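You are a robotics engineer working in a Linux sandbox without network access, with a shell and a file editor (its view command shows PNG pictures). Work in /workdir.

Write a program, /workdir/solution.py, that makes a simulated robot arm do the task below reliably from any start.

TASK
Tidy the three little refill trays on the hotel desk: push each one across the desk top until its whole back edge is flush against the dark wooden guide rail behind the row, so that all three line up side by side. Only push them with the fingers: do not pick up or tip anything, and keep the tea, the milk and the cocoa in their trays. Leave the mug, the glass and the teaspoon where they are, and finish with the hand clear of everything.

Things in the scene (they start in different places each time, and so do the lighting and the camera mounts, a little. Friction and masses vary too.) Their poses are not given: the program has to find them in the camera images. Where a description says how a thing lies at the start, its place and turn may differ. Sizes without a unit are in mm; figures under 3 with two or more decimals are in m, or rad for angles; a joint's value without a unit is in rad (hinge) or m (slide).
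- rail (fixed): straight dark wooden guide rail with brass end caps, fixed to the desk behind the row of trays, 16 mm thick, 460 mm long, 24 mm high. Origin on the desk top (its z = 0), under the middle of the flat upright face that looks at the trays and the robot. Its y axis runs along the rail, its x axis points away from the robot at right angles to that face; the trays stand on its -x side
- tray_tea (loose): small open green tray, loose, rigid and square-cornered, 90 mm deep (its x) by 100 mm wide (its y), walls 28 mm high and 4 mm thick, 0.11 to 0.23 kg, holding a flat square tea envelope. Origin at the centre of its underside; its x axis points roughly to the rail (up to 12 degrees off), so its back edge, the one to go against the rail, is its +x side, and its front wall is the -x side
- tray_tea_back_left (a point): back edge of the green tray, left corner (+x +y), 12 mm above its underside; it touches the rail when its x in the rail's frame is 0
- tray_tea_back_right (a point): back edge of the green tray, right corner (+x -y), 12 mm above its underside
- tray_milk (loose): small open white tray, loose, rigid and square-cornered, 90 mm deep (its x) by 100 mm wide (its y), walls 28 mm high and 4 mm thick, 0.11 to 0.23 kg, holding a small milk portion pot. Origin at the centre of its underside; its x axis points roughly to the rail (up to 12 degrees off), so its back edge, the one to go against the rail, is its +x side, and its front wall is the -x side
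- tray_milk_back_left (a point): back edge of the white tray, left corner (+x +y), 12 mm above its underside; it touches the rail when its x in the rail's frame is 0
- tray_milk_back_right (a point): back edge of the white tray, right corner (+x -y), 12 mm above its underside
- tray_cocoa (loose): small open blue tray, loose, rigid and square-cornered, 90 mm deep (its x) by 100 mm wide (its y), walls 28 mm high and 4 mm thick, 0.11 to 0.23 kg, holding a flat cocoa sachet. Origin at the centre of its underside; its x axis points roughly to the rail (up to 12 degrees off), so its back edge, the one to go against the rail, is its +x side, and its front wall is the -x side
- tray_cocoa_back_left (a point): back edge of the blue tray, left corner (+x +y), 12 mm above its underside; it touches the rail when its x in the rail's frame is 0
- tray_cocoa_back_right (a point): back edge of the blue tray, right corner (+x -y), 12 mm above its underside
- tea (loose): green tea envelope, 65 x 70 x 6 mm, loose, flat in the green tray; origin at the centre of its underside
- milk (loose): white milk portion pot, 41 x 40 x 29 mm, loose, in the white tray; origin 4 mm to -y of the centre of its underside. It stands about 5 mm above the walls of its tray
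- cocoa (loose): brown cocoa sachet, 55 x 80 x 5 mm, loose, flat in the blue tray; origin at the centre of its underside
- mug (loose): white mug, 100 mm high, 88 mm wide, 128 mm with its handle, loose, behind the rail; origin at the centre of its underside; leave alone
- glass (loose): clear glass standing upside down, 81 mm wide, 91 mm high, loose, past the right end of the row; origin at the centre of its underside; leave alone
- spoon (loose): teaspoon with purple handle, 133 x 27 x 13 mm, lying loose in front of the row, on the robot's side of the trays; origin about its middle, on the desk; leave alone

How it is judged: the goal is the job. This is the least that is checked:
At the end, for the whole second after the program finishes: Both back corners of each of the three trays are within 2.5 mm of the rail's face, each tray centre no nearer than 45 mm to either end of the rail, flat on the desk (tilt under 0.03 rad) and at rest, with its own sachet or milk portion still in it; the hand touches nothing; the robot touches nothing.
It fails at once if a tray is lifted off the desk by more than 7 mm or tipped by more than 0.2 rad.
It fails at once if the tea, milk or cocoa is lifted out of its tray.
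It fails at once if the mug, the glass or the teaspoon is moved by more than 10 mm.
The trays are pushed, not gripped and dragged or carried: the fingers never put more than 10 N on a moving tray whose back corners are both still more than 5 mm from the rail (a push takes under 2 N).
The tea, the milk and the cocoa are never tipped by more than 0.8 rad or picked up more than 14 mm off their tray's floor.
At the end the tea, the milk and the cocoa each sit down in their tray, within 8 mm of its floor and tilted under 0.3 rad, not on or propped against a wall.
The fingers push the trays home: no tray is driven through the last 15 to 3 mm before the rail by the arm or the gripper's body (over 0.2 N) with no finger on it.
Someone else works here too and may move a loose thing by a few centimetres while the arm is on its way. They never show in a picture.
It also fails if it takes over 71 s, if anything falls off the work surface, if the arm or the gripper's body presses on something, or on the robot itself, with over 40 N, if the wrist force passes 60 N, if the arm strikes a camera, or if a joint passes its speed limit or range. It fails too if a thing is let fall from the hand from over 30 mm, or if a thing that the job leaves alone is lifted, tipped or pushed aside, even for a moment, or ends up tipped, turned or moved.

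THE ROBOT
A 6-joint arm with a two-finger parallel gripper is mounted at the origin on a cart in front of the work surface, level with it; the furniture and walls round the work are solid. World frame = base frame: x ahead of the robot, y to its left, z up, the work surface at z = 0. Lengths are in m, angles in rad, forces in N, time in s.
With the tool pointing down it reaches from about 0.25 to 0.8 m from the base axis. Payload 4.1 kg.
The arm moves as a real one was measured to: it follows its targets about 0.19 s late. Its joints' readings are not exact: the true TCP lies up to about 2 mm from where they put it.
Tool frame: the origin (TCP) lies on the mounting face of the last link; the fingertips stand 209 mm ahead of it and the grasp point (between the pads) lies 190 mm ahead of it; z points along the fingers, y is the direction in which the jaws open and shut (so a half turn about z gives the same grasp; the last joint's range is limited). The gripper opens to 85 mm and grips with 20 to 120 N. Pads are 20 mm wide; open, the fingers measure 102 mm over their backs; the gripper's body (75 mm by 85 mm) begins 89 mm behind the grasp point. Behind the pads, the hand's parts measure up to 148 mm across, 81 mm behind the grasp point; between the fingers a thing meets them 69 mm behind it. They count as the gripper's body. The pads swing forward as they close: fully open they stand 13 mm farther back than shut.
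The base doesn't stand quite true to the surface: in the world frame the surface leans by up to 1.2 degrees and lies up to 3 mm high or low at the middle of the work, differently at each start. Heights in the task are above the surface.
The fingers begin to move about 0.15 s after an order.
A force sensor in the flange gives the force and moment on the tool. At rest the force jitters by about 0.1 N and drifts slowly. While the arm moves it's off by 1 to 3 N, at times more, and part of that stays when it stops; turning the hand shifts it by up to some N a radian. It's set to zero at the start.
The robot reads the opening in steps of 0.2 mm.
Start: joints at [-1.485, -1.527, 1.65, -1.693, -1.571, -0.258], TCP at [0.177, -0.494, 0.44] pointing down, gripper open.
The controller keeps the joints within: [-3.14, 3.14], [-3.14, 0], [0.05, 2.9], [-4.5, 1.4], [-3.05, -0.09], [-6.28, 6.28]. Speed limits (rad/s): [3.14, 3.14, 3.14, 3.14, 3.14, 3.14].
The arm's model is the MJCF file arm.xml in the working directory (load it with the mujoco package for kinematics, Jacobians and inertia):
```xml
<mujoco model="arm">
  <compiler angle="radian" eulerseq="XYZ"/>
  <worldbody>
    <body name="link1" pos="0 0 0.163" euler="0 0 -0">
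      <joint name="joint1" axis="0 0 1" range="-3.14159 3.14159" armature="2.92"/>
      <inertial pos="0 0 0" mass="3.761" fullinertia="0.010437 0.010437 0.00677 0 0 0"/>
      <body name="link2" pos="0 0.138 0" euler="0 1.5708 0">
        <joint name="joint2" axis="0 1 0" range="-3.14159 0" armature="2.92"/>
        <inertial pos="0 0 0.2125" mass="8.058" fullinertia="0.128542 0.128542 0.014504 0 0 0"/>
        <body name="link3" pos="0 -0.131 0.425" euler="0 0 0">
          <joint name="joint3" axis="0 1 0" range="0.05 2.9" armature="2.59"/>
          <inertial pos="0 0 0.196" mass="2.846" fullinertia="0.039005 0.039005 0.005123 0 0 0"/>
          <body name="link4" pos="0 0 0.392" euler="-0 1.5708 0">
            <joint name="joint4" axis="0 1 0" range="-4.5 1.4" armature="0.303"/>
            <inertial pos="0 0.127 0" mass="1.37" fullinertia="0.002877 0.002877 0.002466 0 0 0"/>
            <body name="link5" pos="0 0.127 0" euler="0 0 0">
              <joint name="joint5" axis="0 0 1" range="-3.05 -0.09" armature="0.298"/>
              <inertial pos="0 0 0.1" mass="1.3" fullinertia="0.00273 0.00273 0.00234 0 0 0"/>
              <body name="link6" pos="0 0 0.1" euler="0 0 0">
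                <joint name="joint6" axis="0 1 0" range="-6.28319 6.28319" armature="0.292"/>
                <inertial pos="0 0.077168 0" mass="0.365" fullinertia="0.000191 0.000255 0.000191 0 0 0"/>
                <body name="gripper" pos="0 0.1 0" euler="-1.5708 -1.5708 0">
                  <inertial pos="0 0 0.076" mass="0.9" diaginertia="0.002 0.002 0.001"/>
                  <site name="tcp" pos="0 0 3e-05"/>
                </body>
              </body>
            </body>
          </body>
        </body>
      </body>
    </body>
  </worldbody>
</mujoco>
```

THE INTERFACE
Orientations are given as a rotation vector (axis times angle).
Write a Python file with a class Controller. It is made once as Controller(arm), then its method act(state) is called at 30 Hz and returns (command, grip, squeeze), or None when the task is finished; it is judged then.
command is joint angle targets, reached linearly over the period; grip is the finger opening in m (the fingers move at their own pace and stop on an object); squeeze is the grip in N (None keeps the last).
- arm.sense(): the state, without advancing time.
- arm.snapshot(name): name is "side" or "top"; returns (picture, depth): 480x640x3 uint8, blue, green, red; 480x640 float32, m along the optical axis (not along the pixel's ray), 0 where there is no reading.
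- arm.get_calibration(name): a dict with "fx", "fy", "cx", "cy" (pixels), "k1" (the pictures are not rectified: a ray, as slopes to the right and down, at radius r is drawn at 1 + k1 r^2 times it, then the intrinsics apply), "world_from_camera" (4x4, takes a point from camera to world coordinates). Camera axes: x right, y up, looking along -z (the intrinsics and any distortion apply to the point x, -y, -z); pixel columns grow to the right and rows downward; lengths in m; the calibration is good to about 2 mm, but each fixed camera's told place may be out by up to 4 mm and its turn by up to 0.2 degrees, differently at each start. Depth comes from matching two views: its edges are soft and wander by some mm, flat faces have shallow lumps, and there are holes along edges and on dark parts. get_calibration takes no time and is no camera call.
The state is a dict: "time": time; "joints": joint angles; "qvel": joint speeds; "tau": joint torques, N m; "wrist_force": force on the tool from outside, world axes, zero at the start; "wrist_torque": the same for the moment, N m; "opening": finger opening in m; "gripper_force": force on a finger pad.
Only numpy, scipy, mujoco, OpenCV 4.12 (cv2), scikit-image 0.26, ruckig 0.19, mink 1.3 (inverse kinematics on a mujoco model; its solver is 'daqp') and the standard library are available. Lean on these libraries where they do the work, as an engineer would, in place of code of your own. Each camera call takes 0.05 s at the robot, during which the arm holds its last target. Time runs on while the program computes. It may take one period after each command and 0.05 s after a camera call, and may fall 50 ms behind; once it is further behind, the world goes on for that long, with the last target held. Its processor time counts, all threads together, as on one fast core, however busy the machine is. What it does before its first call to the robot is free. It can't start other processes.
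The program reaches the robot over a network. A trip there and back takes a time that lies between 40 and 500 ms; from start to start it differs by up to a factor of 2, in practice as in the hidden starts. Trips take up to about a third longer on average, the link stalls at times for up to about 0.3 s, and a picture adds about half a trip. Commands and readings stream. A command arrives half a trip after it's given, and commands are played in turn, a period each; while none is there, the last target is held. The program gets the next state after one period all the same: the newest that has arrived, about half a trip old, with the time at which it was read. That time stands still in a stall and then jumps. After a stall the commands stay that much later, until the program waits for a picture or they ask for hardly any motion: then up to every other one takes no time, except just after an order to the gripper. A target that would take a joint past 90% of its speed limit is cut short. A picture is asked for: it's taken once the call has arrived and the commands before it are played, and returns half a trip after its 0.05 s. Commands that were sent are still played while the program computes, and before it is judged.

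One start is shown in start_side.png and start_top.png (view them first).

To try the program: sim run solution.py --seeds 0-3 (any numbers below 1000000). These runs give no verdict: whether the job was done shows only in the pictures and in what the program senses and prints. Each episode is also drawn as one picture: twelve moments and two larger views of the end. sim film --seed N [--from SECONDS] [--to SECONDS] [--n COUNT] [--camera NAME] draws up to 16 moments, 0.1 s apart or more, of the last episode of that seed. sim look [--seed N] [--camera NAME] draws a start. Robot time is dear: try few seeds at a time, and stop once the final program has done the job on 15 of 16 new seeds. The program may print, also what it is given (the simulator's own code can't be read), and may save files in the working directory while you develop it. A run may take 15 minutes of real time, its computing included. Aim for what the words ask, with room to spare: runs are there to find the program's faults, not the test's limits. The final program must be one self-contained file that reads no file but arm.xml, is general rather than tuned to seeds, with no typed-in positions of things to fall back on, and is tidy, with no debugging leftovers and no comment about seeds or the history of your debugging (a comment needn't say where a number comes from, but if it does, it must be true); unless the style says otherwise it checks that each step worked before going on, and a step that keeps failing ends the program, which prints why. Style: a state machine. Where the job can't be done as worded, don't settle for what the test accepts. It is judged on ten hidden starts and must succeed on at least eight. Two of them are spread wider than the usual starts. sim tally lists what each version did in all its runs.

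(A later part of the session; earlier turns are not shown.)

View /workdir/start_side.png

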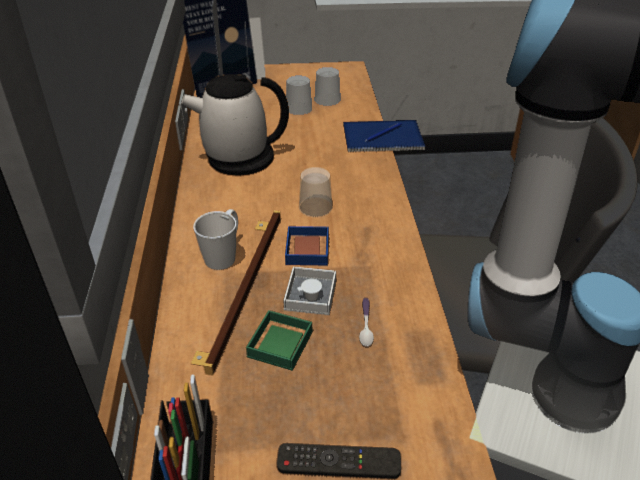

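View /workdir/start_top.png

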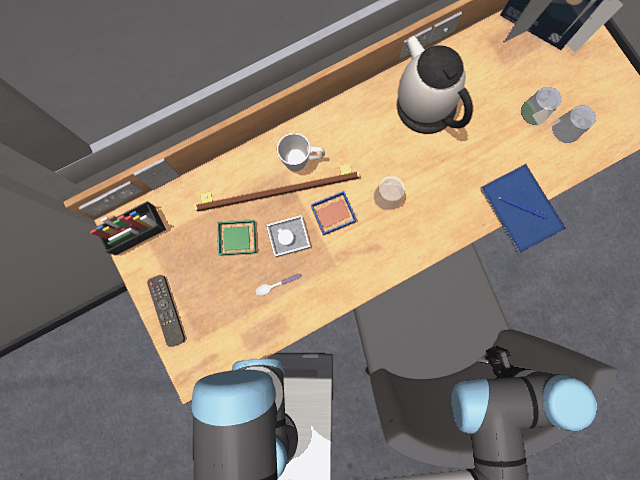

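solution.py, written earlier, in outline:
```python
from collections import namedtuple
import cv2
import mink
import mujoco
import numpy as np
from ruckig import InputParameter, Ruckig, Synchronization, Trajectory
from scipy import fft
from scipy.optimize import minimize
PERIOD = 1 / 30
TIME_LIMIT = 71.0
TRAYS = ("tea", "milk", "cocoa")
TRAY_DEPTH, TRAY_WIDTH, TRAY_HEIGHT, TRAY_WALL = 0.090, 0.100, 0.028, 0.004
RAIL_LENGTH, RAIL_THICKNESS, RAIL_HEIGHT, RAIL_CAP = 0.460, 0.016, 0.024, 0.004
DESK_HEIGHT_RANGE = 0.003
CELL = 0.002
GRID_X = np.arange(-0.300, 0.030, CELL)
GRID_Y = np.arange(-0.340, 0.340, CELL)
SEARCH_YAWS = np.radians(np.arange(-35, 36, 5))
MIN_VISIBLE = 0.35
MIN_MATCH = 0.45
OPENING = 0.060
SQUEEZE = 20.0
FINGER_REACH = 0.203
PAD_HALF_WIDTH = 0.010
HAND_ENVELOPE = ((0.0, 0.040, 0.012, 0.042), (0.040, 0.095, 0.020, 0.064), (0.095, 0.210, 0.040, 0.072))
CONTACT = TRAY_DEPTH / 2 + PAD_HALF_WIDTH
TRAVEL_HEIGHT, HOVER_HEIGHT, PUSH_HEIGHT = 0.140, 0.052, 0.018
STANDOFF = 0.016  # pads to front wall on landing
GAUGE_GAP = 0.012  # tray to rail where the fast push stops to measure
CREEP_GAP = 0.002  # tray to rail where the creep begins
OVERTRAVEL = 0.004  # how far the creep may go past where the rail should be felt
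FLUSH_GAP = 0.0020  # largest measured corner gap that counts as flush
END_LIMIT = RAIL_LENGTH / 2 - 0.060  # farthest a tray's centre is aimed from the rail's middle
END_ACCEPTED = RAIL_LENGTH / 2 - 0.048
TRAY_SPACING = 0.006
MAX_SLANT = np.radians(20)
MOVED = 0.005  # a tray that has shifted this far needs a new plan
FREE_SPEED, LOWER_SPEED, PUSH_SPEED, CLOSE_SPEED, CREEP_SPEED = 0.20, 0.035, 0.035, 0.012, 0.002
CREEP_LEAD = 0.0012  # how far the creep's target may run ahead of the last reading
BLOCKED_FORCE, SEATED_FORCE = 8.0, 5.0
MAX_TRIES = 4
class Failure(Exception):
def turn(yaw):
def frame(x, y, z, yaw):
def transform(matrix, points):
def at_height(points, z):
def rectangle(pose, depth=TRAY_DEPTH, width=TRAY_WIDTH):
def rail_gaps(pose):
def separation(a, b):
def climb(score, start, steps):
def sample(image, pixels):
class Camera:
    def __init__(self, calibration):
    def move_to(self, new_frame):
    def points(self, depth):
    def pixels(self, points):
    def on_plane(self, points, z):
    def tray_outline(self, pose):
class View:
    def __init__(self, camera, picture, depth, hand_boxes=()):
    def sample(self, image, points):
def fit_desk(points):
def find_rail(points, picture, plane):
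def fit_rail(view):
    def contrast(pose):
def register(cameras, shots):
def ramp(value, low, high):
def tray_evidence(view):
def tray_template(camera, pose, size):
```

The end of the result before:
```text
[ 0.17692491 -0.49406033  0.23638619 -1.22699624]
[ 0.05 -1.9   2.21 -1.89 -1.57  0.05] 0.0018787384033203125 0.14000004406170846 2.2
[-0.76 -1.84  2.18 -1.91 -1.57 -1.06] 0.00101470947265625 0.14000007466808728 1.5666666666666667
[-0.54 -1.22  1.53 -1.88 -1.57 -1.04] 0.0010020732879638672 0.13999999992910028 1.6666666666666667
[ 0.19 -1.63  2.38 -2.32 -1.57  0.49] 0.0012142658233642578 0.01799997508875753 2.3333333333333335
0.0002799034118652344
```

```bash
cd /workdir; cat solution.py dev/trace_tail.py dev/probe_tail.py > dev/probe.py; sim run dev/probe.py --seeds 0-0; ls pics
```

```text
seed 0: ran (54.69 s, 0.47 s of it while the program computed)
  peaks (forces smoothed over 0.04 s; joint_speed as a share of its limit): {'wrist_N': 51.27, 'joint_speed': 0.35}
  printed:
      0.1 survey    tea y7.7 g58.5,67.7 | milk y147.3 g60.3,40.6 | cocoa y-147.1 g54.1,40.6
      3.8 approach hand -162.3,-137.5 tea y7.6 g58.5,67.7 | milk y147.3 g60.2,40.5 | cocoa y-146.8 g55.1,40.5
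    desk felt at z 2.56 cmd 1.8 opening 0.060088
     10.0 probe    hand -162.3,-137.5 tea y7.7 g58.5,67.7 | milk y147.3 g60.2,40.5 | cocoa y-147.0 g55.0,40.6
     12.4 push     hand -112.0,-147.1 tea y7.8 g58.5,67.7 | milk y147.3 g60.3,40.6 | cocoa y-147.9 g12.5,11.9
     17.1 withdraw hand -109.0,-147.1 tea y7.6 g58.4,67.7 | milk y147.3 g60.3,40.6 | cocoa y-148.0 g0.9,-0.2
     19.1 approach hand -178.5,1.0 tea y7.7 g58.5,67.8 | milk y147.2 g59.9,40.5 | cocoa y-148.3 g0.4,0.1
    desk felt at z 2.36 cmd 1.0 opening 0.060088
     25.7 probe    hand -178.5,1.0 tea y7.5 g58.4,67.9 | milk y147.3 g60.0,40.6 | cocoa y-148.2 g0.4,0.3
     28.9 push     hand -112.0,7.6 tea y6.2 g13.4,12.0 | milk y147.2 g60.0,40.7 | cocoa y-148.4 g1.0,0.6
     33.6 withdraw hand -108.8,7.6 tea y6.8 g1.4,0.1 | milk y147.3 g59.7,40.5 | cocoa y-148.2 g0.7,0.8
     35.7 approach hand -163.9,161.0 tea y7.4 g1.2,-0.2 | milk y146.8 g60.2,40.6 | cocoa y-148.4 g1.1,0.5
    desk felt at z 2.07 cmd 1.3 opening 0.060088
     42.0 probe    hand -163.9,161.0 tea y7.3 g1.3,-0.1 | milk y146.9 g60.2,40.7 | cocoa y-148.4 g1.0,0.6
     44.7 push     hand -112.0,147.3 tea y7.4 g1.3,0.1 | milk y146.4 g12.5,12.5 | cocoa y-148.4 g0.9,0.6
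     49.2 withdraw hand -109.2,147.3 tea y7.3 g1.3,0.3 | milk y146.4 g1.6,-0.4 | cocoa y-148.4 g0.9,0.2
     53.0 inspect   tea y7.4 g0.7,-0.2 | milk y147.2 g0.3,-0.2 | cocoa y-148.2 g0.2,-0.3
    Done at 53.3 s. Widest corner gap of each tray, mm: tea 0.7, milk 0.3, cocoa 0.2
    trace 0
seed 0 drawn, picture: /workdir/pics/film_9_0.png
1 run
film_9_0.png
```

```bash
cd /workdir; cat > dev/tr.py <<'E'
import sys,pickle;sys.path.insert(0,'.')
from solution import *
np.set_printoptions(suppress=True,precision=2,linewidth=170)
d=pickle.load(open('data/r%03d.pkl'%int(sys.argv[1]),'rb'));k=Kinematics();k.world_from_rail=d['W']
a,b,n=float(sys.argv[2]),float(sys.argv[3]),int(sys.argv[4])
for t,w,h,q,f,o,tq,tg in d['log'][::n]:
    if a<=t<=b: print(f'{t:.2f} {w:8s}',None if h is None else h[:3]*1e3,k.hand(q)[:3]*1e3,f@d['W'][:3,:3],(q-tg)*1e3)
E
python dev/tr.py 0 3 18 3
```

View /workdir/pics/film_9_0.png

```text
3.08 approach [-162.28 -137.52   62.41] [-161.82 -137.87  109.67] [-5.55 -1.29  0.73] [ -1.01 -67.15 -82.29 148.78  -0.01  -0.93]
3.17 approach [-162.28 -137.52   53.88] [-161.78 -137.88   91.59] [-6.21 -1.93 -0.28] [ -0.77 -58.06 -63.57 121.37  -0.01  -0.76]
3.27 approach [-162.28 -137.52   52.01] [-161.93 -137.77   74.57] [-5.82 -1.59  0.02] [ -0.48 -36.48 -37.4   74.22   0.    -0.46]
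3.38 approach [-162.28 -137.52   52.  ] [-162.18 -137.6    62.31] [-6.09 -2.42 -0.9 ] [ -0.25 -17.15 -17.11  35.07   0.    -0.22]
3.48 approach [-162.28 -137.52   52.  ] [-162.33 -137.5    55.6 ] [-6.24 -1.19 -0.03] [-0.1  -6.09 -6.1  12.96  0.   -0.07]
3.58 approach [-162.28 -137.52   52.  ] [-162.3  -137.51   53.44] [-6.21 -1.64 -0.46] [-0.04 -2.44 -2.45  5.22  0.   -0.03]
3.67 approach [-162.28 -137.52   52.  ] [-162.3  -137.51   52.49] [-5.99 -1.61 -0.53] [-0.02 -0.83 -0.85  1.88  0.   -0.01]
3.77 lower    [-162.28 -137.52   52.  ] [-162.29 -137.52   52.17] [-5.96 -1.92 -0.48] [-0.01 -0.28 -0.3   0.67  0.   -0.  ]
4.12 lower    [-162.28 -137.52   51.82] [-162.28 -137.52   52.  ] [-6.08 -1.9  -0.2 ] [-0.   -0.32 -0.28  0.6   0.   -0.01]
4.23 lower    [-162.28 -137.52   50.65] [-162.28 -137.52   51.99] [-5.79 -2.03 -0.36] [-0.02 -2.42 -2.06  4.47 -0.   -0.03]
4.33 lower    [-162.28 -137.52   48.11] [-162.26 -137.53   51.84] [-6.19 -1.94 -0.76] [-0.08 -6.77 -5.7  12.41 -0.   -0.08]
4.42 lower    [-162.28 -137.52   44.71] [-162.25 -137.54   51.13] [-6.14 -1.73 -0.35] [ -0.12 -11.77  -9.71  21.36  -0.    -0.13]
4.53 lower    [-162.28 -137.52   41.21] [-162.23 -137.55   49.39] [-5.77 -1.77  0.53] [ -0.16 -15.24 -12.26  27.34  -0.    -0.16]
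4.62 lower    [-162.28 -137.52   37.71] [-162.25 -137.54   46.66] [-6.19 -2.27  0.17] [ -0.18 -16.95 -13.33  30.26  -0.    -0.18]
4.73 lower    [-162.28 -137.52   34.21] [-162.25 -137.54   43.22] [-5.63 -2.13  0.32] [ -0.18 -17.42 -13.2   30.58  -0.    -0.18]
4.83 lower    [-162.28 -137.52   30.71] [-162.26 -137.54   39.83] [-5.76 -2.02 -0.09] [ -0.19 -17.96 -13.16  31.1   -0.    -0.18]
4.93 lower    [-162.28 -137.52   27.21] [-162.26 -137.54   36.36] [-5.49 -1.08 -0.23] [ -0.19 -18.38 -13.02  31.39  -0.01  -0.18]
5.03 lower    [-162.28 -137.52   23.71] [-162.25 -137.54   33.17] [-6.06 -1.9  -0.08] [ -0.19 -19.34 -13.26  32.58  -0.01  -0.19]
5.13 lower    [-162.28 -137.52   20.21] [-162.26 -137.54   29.37] [-6.42 -2.31 -0.25] [ -0.19 -19.11 -12.64  31.75  -0.01  -0.19]
5.22 lower    [-162.28 -137.52   16.71] [-162.25 -137.54   26.17] [-5.55 -2.18  0.48] [ -0.2  -20.07 -12.85  32.91   0.    -0.19]
5.33 lower    [-162.28 -137.52   13.38] [-162.25 -137.53   22.38] [-5.98 -1.66 -0.53] [ -0.18 -19.43 -12.01  31.44   0.    -0.18]
5.43 lower    [-162.28 -137.52   11.06] [-162.26 -137.53   18.88] [-5.76 -2.35 -0.17] [ -0.15 -17.16 -10.31  27.47   0.    -0.16]
5.53 lower    [-162.28 -137.52   10.1 ] [-162.27 -137.53   15.8 ] [-5.69 -2.61  0.14] [ -0.13 -12.63  -7.45  20.11   0.    -0.12]
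5.62 lower    [-162.28 -137.52   10.  ] [-162.3  -137.51   13.02] [-6.14 -1.47 -0.22] [-0.07 -6.76 -3.94 10.83  0.   -0.06]
5.72 lower    [-162.28 -137.52   10.  ] [-162.31 -137.5    11.29] [-5.14 -2.48  0.21] [-0.03 -2.91 -1.67  4.71  0.   -0.03]
5.83 lower    [-162.28 -137.52   10.  ] [-162.3  -137.51   10.47] [-5.75 -1.86 -0.27] [-0.02 -1.06 -0.63  1.81  0.   -0.01]
5.93 lower    [-162.28 -137.52   10.  ] [-162.29 -137.51   10.15] [-5.43 -1.49 -0.29] [-0.01 -0.34 -0.21  0.61  0.   -0.  ]
6.03 lower    [-162.28 -137.52   10.  ] [-162.28 -137.52   10.05] [-5.46 -1.68  0.02] [-0.01 -0.12 -0.08  0.23  0.   -0.  ]
6.12 probe    [-162.28 -137.52    9.9 ] [-162.28 -137.52   10.02] [-5.52 -1.74 -0.15] [ 0.   -0.28 -0.16  0.45  0.   -0.  ]
6.22 probe    [-162.28 -137.52    9.6 ] [-162.28 -137.52   10.  ] [-5.67 -1.77 -0.48] [-0.   -0.92 -0.51  1.44  0.   -0.01]
6.33 probe    [-162.28 -137.52    9.3 ] [-162.27 -137.52    9.95] [-5.54 -1.99 -0.01] [-0.01 -1.45 -0.82  2.25  0.   -0.02]
6.42 probe    [-162.28 -137.52    9.  ] [-162.27 -137.53    9.75] [-5.7  -1.79 -0.42] [-0.02 -1.7  -0.95  2.63  0.   -0.01]
6.53 probe    [-162.28 -137.52    8.7 ] [-162.28 -137.52    9.49] [-5.72 -1.82 -0.23] [-0.01 -1.79 -1.    2.79  0.   -0.02]
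6.63 probe    [-162.28 -137.52    8.4 ] [-162.27 -137.52    9.18] [-5.83 -1.43  0.21] [-0.02 -1.77 -0.99  2.75  0.   -0.02]
6.72 probe    [-162.28 -137.52    8.1 ] [-162.27 -137.53    8.94] [-5.88 -1.66  0.  ] [-0.02 -1.9  -1.06  2.94  0.   -0.02]
6.83 probe    [-162.28 -137.52    7.8 ] [-162.28 -137.52    8.59] [-6.3  -1.29 -0.03] [-0.02 -1.79 -1.    2.78  0.   -0.02]
6.92 probe    [-162.28 -137.52    7.5 ] [-162.28 -137.52    8.31] [-6.05 -0.97 -0.13] [-0.02 -1.85 -1.03  2.87  0.   -0.02]
7.03 probe    [-162.28 -137.52    7.2 ] [-162.28 -137.52    8.01] [-5.88 -1.56 -0.39] [-0.02 -1.85 -1.02  2.88  0.   -0.01]
7.12 probe    [-162.28 -137.52    6.9 ] [-162.28 -137.52    7.71] [-6.3  -1.66  0.13] [-0.02 -1.85 -1.02  2.87  0.   -0.02]
7.22 probe    [-162.28 -137.52    6.6 ] [-162.28 -137.52    7.41] [-5.97 -1.27  0.04] [-0.02 -1.85 -1.02  2.88  0.   -0.01]
7.33 probe    [-162.28 -137.52    6.3 ] [-162.28 -137.52    7.11] [-5.52 -1.5  -0.03] [-0.01 -1.86 -1.02  2.88  0.   -0.02]
7.42 probe    [-162.28 -137.52    6.  ] [-162.28 -137.52    6.81] [-5.87 -1.69 -0.57] [-0.02 -1.86 -1.01  2.87  0.   -0.01]
7.52 probe    [-162.28 -137.52    5.7 ] [-162.27 -137.52    6.54] [-5.33 -1.79 -0.17] [-0.01 -1.92 -1.05  2.97  0.   -0.02]
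7.62 probe    [-162.28 -137.52    5.4 ] [-162.28 -137.52    6.21] [-5.37 -1.43 -0.7 ] [-0.02 -1.86 -1.01  2.88  0.   -0.02]
7.72 probe    [-162.28 -137.52    5.1 ] [-162.27 -137.52    5.91] [-5.48 -1.54 -0.34] [-0.01 -1.87 -1.02  2.88  0.   -0.02]
7.83 probe    [-162.28 -137.52    4.8 ] [-162.27 -137.52    5.61] [-5.23 -1.44 -0.39] [-0.02 -1.87 -1.02  2.87  0.   -0.01]
7.92 probe    [-162.28 -137.52    4.5 ] [-162.28 -137.52    5.31] [-5.04 -1.35 -0.07] [-0.01 -1.88 -1.    2.88  0.   -0.02]
8.03 probe    [-162.28 -137.52    4.2 ] [-162.28 -137.52    5.01] [-5.17 -1.78 -0.05] [-0.02 -1.88 -1.    2.88  0.   -0.02]
8.12 probe    [-162.28 -137.52    3.9 ] [-162.28 -137.52    4.71] [-5.25 -1.36  0.02] [-0.01 -1.88 -1.    2.88  0.   -0.02]
8.22 probe    [-162.28 -137.52    3.6 ] [-162.28 -137.52    4.41] [-5.31 -1.74  0.41] [-0.02 -1.88 -1.    2.89  0.   -0.01]
8.32 probe    [-162.28 -137.52    3.3 ] [-162.28 -137.52    4.14] [-5.49 -1.46  0.43] [-0.01 -1.94 -1.03  2.98  0.   -0.02]
8.43 probe    [-162.28 -137.52    3.  ] [-162.28 -137.52    3.81] [-5.61 -1.92  0.3 ] [-0.02 -1.89 -0.99  2.89  0.   -0.01]
8.53 probe    [-162.28 -137.52    2.7 ] [-162.28 -137.52    3.51] [-5.84 -1.81  0.33] [-0.01 -1.89 -0.99  2.89  0.   -0.02]
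8.62 probe    [-162.28 -137.52    2.4 ] [-162.28 -137.52    3.21] [-5.57 -2.17  0.07] [-0.02 -1.9  -1.    2.89  0.   -0.01]
8.72 probe    [-162.28 -137.52    2.1 ] [-162.28 -137.52    2.91] [-5.48 -1.8   0.27] [-0.01 -1.9  -0.99  2.89  0.   -0.02]
8.82 probe    [-162.28 -137.52    1.8 ] [-162.27 -137.53    2.62] [-6.24 -1.57  1.89] [-0.02 -1.91 -1.    2.88 -0.01 -0.01]
8.93 probe    [-162.28 -137.52    1.98] [-162.24 -137.65    2.48] [-11.08   1.26  12.48] [ 0.02 -1.1  -0.56  1.29 -0.31  0.1 ]
9.03 probe    [-162.28 -137.52    3.15] [-162.22 -137.68    2.42] [-14.36   3.    20.82] [ 0.12  1.77  1.04 -3.42 -0.44  0.16]
9.12 probe    [-162.28 -137.52    5.69] [-162.22 -137.66    2.46] [-12.58   2.2   15.77] [  0.19   7.54   4.2  -12.38  -0.44   0.21]
9.22 probe    [-162.28 -137.52    9.09] [-162.28 -137.52    2.82] [-6.18 -2.29 -0.03] [  0.17  14.36   7.93 -22.42  -0.05   0.15]
9.32 probe    [-162.28 -137.52   12.58] [-162.32 -137.51    4.42] [-5.61 -1.57  0.01] [  0.14  18.5   10.32 -28.68   0.     0.16]
9.43 probe    [-162.28 -137.52   15.64] [-162.3  -137.52    7.09] [-6.21 -2.03 -0.33] [  0.13  19.16  10.94 -29.97   0.     0.16]
9.53 probe    [-162.28 -137.52   17.45] [-162.27 -137.53   10.54] [-5.1  -2.25 -0.9 ] [  0.12  15.33   8.96 -24.26   0.     0.14]
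9.62 probe    [-162.28 -137.52   17.98] [-162.23 -137.55   13.25] [-5.29 -1.83  0.09] [  0.09  10.46   6.19 -16.77   0.     0.1 ]
9.73 probe    [-162.28 -137.52   18.  ] [-162.24 -137.54   15.6 ] [-5.67 -2.3  -0.61] [ 0.06  5.27  3.16 -8.54  0.    0.05]
9.82 probe    [-162.28 -137.52   18.  ] [-162.23 -137.54   16.92] [-5.33 -2.44 -0.31] [ 0.03  2.39  1.44 -3.98  0.    0.02]
9.93 probe    [-162.28 -137.52   18.  ] [-162.25 -137.54   17.6 ] [-5.26 -2.32  0.15] [ 0.01  0.88  0.54 -1.53  0.    0.  ]
10.29 push     [-162.27 -137.52   18.  ] [-162.28 -137.52   17.99] [-5.72 -2.59  0.06] [-0.    0.02  0.01 -0.03 -0.01  0.  ]
10.38 push     [-161.9  -137.57   18.  ] [-162.27 -137.52   18.  ] [-5.98 -2.33  0.21] [-0.46 -0.96  0.94  0.   -0.   -0.46]
10.48 push     [-160.39 -137.78   18.  ] [-162.26 -137.51   18.  ] [-5.57 -2.22  0.17] [-2.22 -4.7   4.62  0.1  -0.02 -2.23]
10.59 push     [-157.7  -138.15   18.  ] [-161.96 -137.54   18.  ] [-5.58 -2.02  0.38] [ -5.04 -10.7   10.56   0.18  -0.05  -5.07]
10.68 push     [-154.5  -138.58   18.  ] [-161.05 -137.68   18.  ] [-5.38 -2.07  0.31] [ -7.71 -16.35  16.25   0.17  -0.09  -7.7 ]
10.78 push     [-151.28 -139.02   18.  ] [-159.13 -137.94   17.97] [-6.55 -2.2   0.27] [ -9.12 -19.36  19.49   0.03  -0.11  -9.1 ]
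10.88 push     [-148.06 -139.46   18.  ] [-156.45 -138.33   18.01] [-6.26 -1.57  0.54] [ -9.65 -20.66  20.93  -0.19  -0.11  -9.63]
10.97 push     [-144.83 -139.73   18.  ] [-153.69 -138.7    18.02] [-5.69 -2.26 -0.5 ] [-10.38 -21.57  22.07  -0.43  -0.11  -9.41]
11.08 push     [-141.64 -140.16   18.  ] [-150.29 -139.16   18.02] [-6.26 -2.4  -1.11] [-10.01 -20.9   21.62  -0.65  -0.1   -1.31]
11.19 push     [-138.49 -140.96   18.  ] [-146.83 -139.55   18.02] [-6.65 -1.59 -0.7 ] [ -8.58 -20.29  21.22  -0.86  -0.09  13.67]
11.28 push     [-135.35 -142.04   18.  ] [-143.94 -139.91   17.99] [-7.19 -2.15 -0.49] [ -7.28 -21.09  22.3   -1.04  -0.11  30.24]
11.38 push     [-132.2  -143.29   18.  ] [-140.77 -140.53   18.  ] [-7.11 -1.77  0.19] [ -5.87 -21.3   22.74  -1.29  -0.12  43.98]
11.48 push     [-129.03 -144.55   18.  ] [-137.62 -141.42   18.  ] [-6.8  -1.88 -0.81] [ -5.06 -21.45  23.12  -1.54  -0.11  51.9 ]
11.57 push     [-125.82 -145.67   18.  ] [-134.72 -142.42   18.01] [-6.41 -1.94  0.22] [ -5.14 -22.12  24.07  -1.85  -0.12  54.23]
11.69 push     [-122.59 -146.53   18.  ] [-131.03 -143.81   18.01] [-6.94 -2.67  0.89] [ -5.51 -20.59  22.66  -1.98  -0.13  44.35]
11.78 push     [-119.34 -147.02   18.  ] [-128.11 -144.86   18.01] [-5.91 -2.54  0.12] [ -6.94 -20.81  23.15  -2.22  -0.14  32.72]
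11.88 push     [-116.14 -147.11   18.  ] [-124.9  -145.85   18.01] [-6.78 -2.94  0.06] [ -8.55 -20.1   22.59  -2.36  -0.17  14.97]
11.98 push     [-113.58 -147.11   18.  ] [-121.66 -146.54   18.01] [-6.65 -2.84  0.23] [ -8.95 -18.08  20.51  -2.28  -0.17   1.94]
12.08 push     [-112.27 -147.11   18.  ] [-118.47 -146.91   18.01] [-6.86 -2.4   0.59] [ -7.25 -13.67  15.6   -1.82  -0.15  -2.95]
12.18 push     [-112.   -147.11   18.  ] [-115.64 -147.07   18.04] [-6.87 -2.29 -0.12] [-4.35 -8.06  9.14 -1.08 -0.11 -2.73]
12.28 push     [-112.   -147.11   18.  ] [-113.66 -147.12   18.01] [-7.35 -2.21  0.19] [-2.01 -3.65  4.17 -0.54 -0.08 -1.44]
12.38 push     [-112.   -147.11   18.  ] [-112.67 -147.12   18.  ] [-7.59 -1.79  0.85] [-0.78 -1.41  1.63 -0.16 -0.08 -0.59]
12.74 seat     [-112.   -147.11   18.  ] [-112.04 -147.12   18.  ] [-6.88 -2.21  0.6 ] [-0.03 -0.06  0.04  0.06 -0.07 -0.02]
12.85 seat     [-111.86 -147.11   18.  ] [-112.03 -147.12   18.  ] [-7.11 -2.13  0.46] [-0.19 -0.35  0.38  0.01 -0.07 -0.18]
12.94 seat     [-111.3  -147.11   18.  ] [-112.03 -147.12   18.  ] [-6.97 -2.1   0.42] [-0.86 -1.54  1.76 -0.17 -0.07 -0.85]
13.05 seat     [-110.29 -147.11   18.  ] [-111.91 -147.12   18.  ] [-6.9  -2.22  0.5 ] [-1.94 -3.48  4.01 -0.47 -0.1  -1.93]
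13.14 seat     [-109.1  -147.11   18.  ] [-111.57 -147.12   18.  ] [-6.7  -2.35  0.64] [-2.97 -5.33  6.17 -0.76 -0.1  -2.95]
13.24 seat     [-107.9  -147.11   18.  ] [-110.85 -147.12   18.01] [-7.17 -2.55  0.29] [-3.54 -6.36  7.37 -0.94 -0.1  -3.52]
13.35 seat     [-106.7  -147.11   18.  ] [-109.76 -147.13   18.01] [-7.44 -2.74  0.75] [-3.67 -6.6   7.67 -1.   -0.11 -3.65]
13.44 seat     [-105.5  -147.11   18.  ] [-108.73 -147.13   18.01] [-8.19 -1.84  0.37] [-3.85 -6.95  8.11 -1.09 -0.11 -3.83]
13.54 seat     [-104.3  -147.11   18.  ] [-107.56 -147.12   18.01] [-7.75 -1.95  0.44] [-3.86 -7.    8.19 -1.13 -0.11 -3.85]
13.64 seat     [-103.13 -147.11   18.  ] [-106.37 -147.13   18.01] [-7.17 -3.31 -0.22] [-3.82 -6.95  8.15 -1.14 -0.11 -3.81]
13.74 seat     [-102.25 -147.11   18.  ] [-105.17 -147.12   18.01] [-6.55 -2.77  0.32] [-3.43 -6.27  7.36 -1.04 -0.1  -3.42]
13.85 seat     [-101.83 -147.11   18.  ] [-103.91 -147.13   18.01] [-7.02 -2.35  0.68] [-2.43 -4.43  5.22 -0.74 -0.09 -2.42]
13.94 seat     [-101.76 -147.11   18.  ] [-103.   -147.12   18.  ] [-7.88 -2.24  0.48] [-1.42 -2.61  3.07 -0.41 -0.08 -1.42]
14.04 seat     [-101.76 -147.11   18.  ] [-102.32 -147.13   18.01] [-7.4  -1.75  0.51] [-0.64 -1.17  1.35 -0.15 -0.07 -0.63]
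14.14 seat     [-101.63 -147.11   18.  ] [-102.   -147.12   18.  ] [-7.25 -2.    0.09] [-0.41 -0.76  0.87 -0.08 -0.07 -0.41]
14.24 seat     [-101.43 -147.11   18.  ] [-101.86 -147.12   18.01] [-7.33 -2.03  0.79] [-0.49 -0.9   1.03 -0.1  -0.07 -0.47]
14.34 seat     [-101.23 -147.11   18.  ] [-101.74 -147.12   18.01] [-7.66 -2.29  0.5 ] [-0.57 -1.07  1.23 -0.13 -0.07 -0.56]
14.44 seat     [-101.03 -147.11   18.  ] [-101.58 -147.12   18.01] [-7.23 -2.29  0.43] [-0.62 -1.15  1.33 -0.14 -0.08 -0.6 ]
14.54 seat     [-100.83 -147.11   18.  ] [-101.39 -147.12   18.01] [-7.47 -2.57  0.5 ] [-0.63 -1.17  1.36 -0.15 -0.08 -0.62]
14.64 seat     [-100.63 -147.11   18.  ] [-101.2  -147.12   18.  ] [-7.46 -2.85  0.08] [-0.64 -1.18  1.38 -0.15 -0.07 -0.63]
14.74 seat     [-100.43 -147.11   18.  ] [-101.   -147.13   18.01] [-7.36 -2.54 -0.09] [-0.64 -1.19  1.37 -0.15 -0.07 -0.63]
14.84 seat     [-100.23 -147.11   18.  ] [-100.8  -147.13   18.01] [-7.38 -2.71  0.26] [-0.65 -1.19  1.38 -0.16 -0.07 -0.62]
14.94 seat     [-100.03 -147.11   18.  ] [-100.6  -147.12   18.01] [-7.24 -2.89  0.25] [-0.64 -1.19  1.39 -0.16 -0.08 -0.63]
15.04 seat     [ -99.83 -147.11   18.  ] [-100.4  -147.13   18.01] [-7.47 -2.54  0.13] [-0.64 -1.19  1.38 -0.15 -0.08 -0.62]
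15.14 seat     [ -99.63 -147.11   18.  ] [-100.2  -147.12   18.01] [-7.62 -2.4   0.24] [-0.64 -1.19  1.39 -0.16 -0.07 -0.63]
15.24 seat     [ -99.43 -147.11   18.  ] [-100.   -147.12   18.01] [-7.02 -2.53  0.57] [-0.64 -1.19  1.38 -0.16 -0.07 -0.63]
15.34 seat     [ -99.23 -147.11   18.  ] [ -99.84 -147.13   18.  ] [-8.71 -2.81  1.39] [-0.64 -1.21  1.4  -0.07 -0.17 -0.63]
15.44 seat     [ -99.03 -147.11   18.  ] [ -99.77 -147.15   17.99] [-10.98  -2.92   3.45] [-0.67 -1.29  1.44  0.22 -0.4  -0.68]
15.54 withdraw [ -99.04 -147.11   18.  ] [ -99.7  -147.18   17.98] [-12.95  -3.07   5.23] [-0.47 -0.93  0.96  0.62 -0.64 -0.48]
15.64 withdraw [-100.11 -147.11   18.  ] [ -99.64 -147.2    17.97] [-14.67  -3.16   6.74] [ 0.97  1.7  -2.23  1.44 -0.87  0.94]
15.74 withdraw [-102.86 -147.11   18.  ] [ -99.65 -147.22   17.97] [-14.21  -3.08   6.45] [ 4.18  7.63 -9.33  2.66 -0.92  4.15]
15.84 withdraw [-106.11 -147.11   18.  ] [ -99.92 -147.24   18.03] [-6.74 -2.85 -0.46] [  7.32  13.47 -16.11   2.77  -0.34   7.39]
15.94 withdraw [-108.37 -147.11   18.  ] [-101.55 -147.12   17.99] [-6.06 -1.66 -0.47] [  8.07  14.7  -17.3    2.55   0.08   8.07]
16.04 withdraw [-108.95 -147.11   18.  ] [-104.14 -147.11   17.99] [-5.77 -3.11 -0.06] [  5.75  10.41 -12.2    1.77   0.05   5.72]
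16.15 withdraw [-108.96 -147.11   18.3 ] [-106.69 -147.13   18.02] [-6.22 -2.57 -0.63] [ 2.7   5.43 -5.4  -0.09  0.02  2.71]
16.23 withdraw [-108.96 -147.11   22.59] [-107.91 -147.11   18.01] [-6.07 -2.28  0.02] [  1.35  10.99   2.82 -13.82   0.01   1.38]
16.34 withdraw [-108.96 -147.11   33.  ] [-108.66 -147.08   18.3 ] [-6.27 -2.82 -0.14] [  0.7   27.99  17.25 -45.05   0.01   0.72]
16.40 withdraw [-108.96 -147.11   44.42] [-108.86 -147.06   19.34] [-6.9  -2.94 -0.91] [  0.69  45.56  31.42 -76.62   0.01   0.72]
16.54 withdraw [-108.96 -147.11   51.  ] [-108.96 -147.09   27.53] [-6.16 -2.06 -0.17] [  0.48  41.06  30.6  -71.23   0.01   0.5 ]
16.64 withdraw [-108.96 -147.11   52.  ] [-108.92 -147.13   34.67] [-6.66 -1.72 -0.66] [  0.34  29.76  23.01 -52.61   0.     0.35]
16.74 withdraw [-108.96 -147.11   52.  ] [-108.85 -147.17   42.5 ] [-6.22 -2.12 -0.18] [  0.19  16.15  12.73 -28.96   0.     0.18]
16.84 withdraw [-108.96 -147.11   52.  ] [-108.79 -147.21   48.09] [-5.49 -2.35  0.17] [  0.1    6.66   5.33 -12.47   0.     0.09]
16.94 withdraw [-108.96 -147.11   52.  ] [-108.85 -147.17   50.59] [-6.23 -3.18 -0.65] [ 0.05  2.4   1.98 -4.77  0.    0.03]
17.04 withdraw [-108.96 -147.11   52.  ] [-108.92 -147.14   51.5 ] [-6.5  -3.09  0.3 ] [ 0.01  0.84  0.72 -1.73  0.    0.01]
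17.41 approach [-108.98 -147.08   52.  ] [-108.96 -147.11   51.99] [-5.77 -2.74 -0.44] [-0.04  0.07 -0.05 -0.04 -0.   -0.02]
17.50 approach [-109.97 -144.97   52.  ] [-108.96 -147.11   52.  ] [-6.38 -3.04 -0.23] [-2.9   3.67 -3.86  0.2  -0.03 -1.54]
17.61 approach [-113.93 -136.53   52.  ] [-109.01 -146.94   52.  ] [-6.43 -2.47 -0.42] [-14.27  17.84 -18.63   0.89  -0.15  -7.7 ]
17.71 approach [-121.05 -121.39   52.  ] [-109.7  -145.55   51.99] [-6.6  -3.   -0.41] [-34.33  40.88 -41.83   1.22  -0.36 -19.02]
17.82 approach [-129.48 -103.44   52.  ] [-112.52 -139.52   51.99] [-5.96 -3.52 -0.07] [-53.69  60.32 -60.09   0.26  -0.57 -30.7 ]
17.91 approach [-137.97  -85.36   52.  ] [-117.2  -129.32   52.02] [-5.72 -3.09 -0.36] [-68.96  72.32 -69.92  -1.7   -0.7  -40.91]
```

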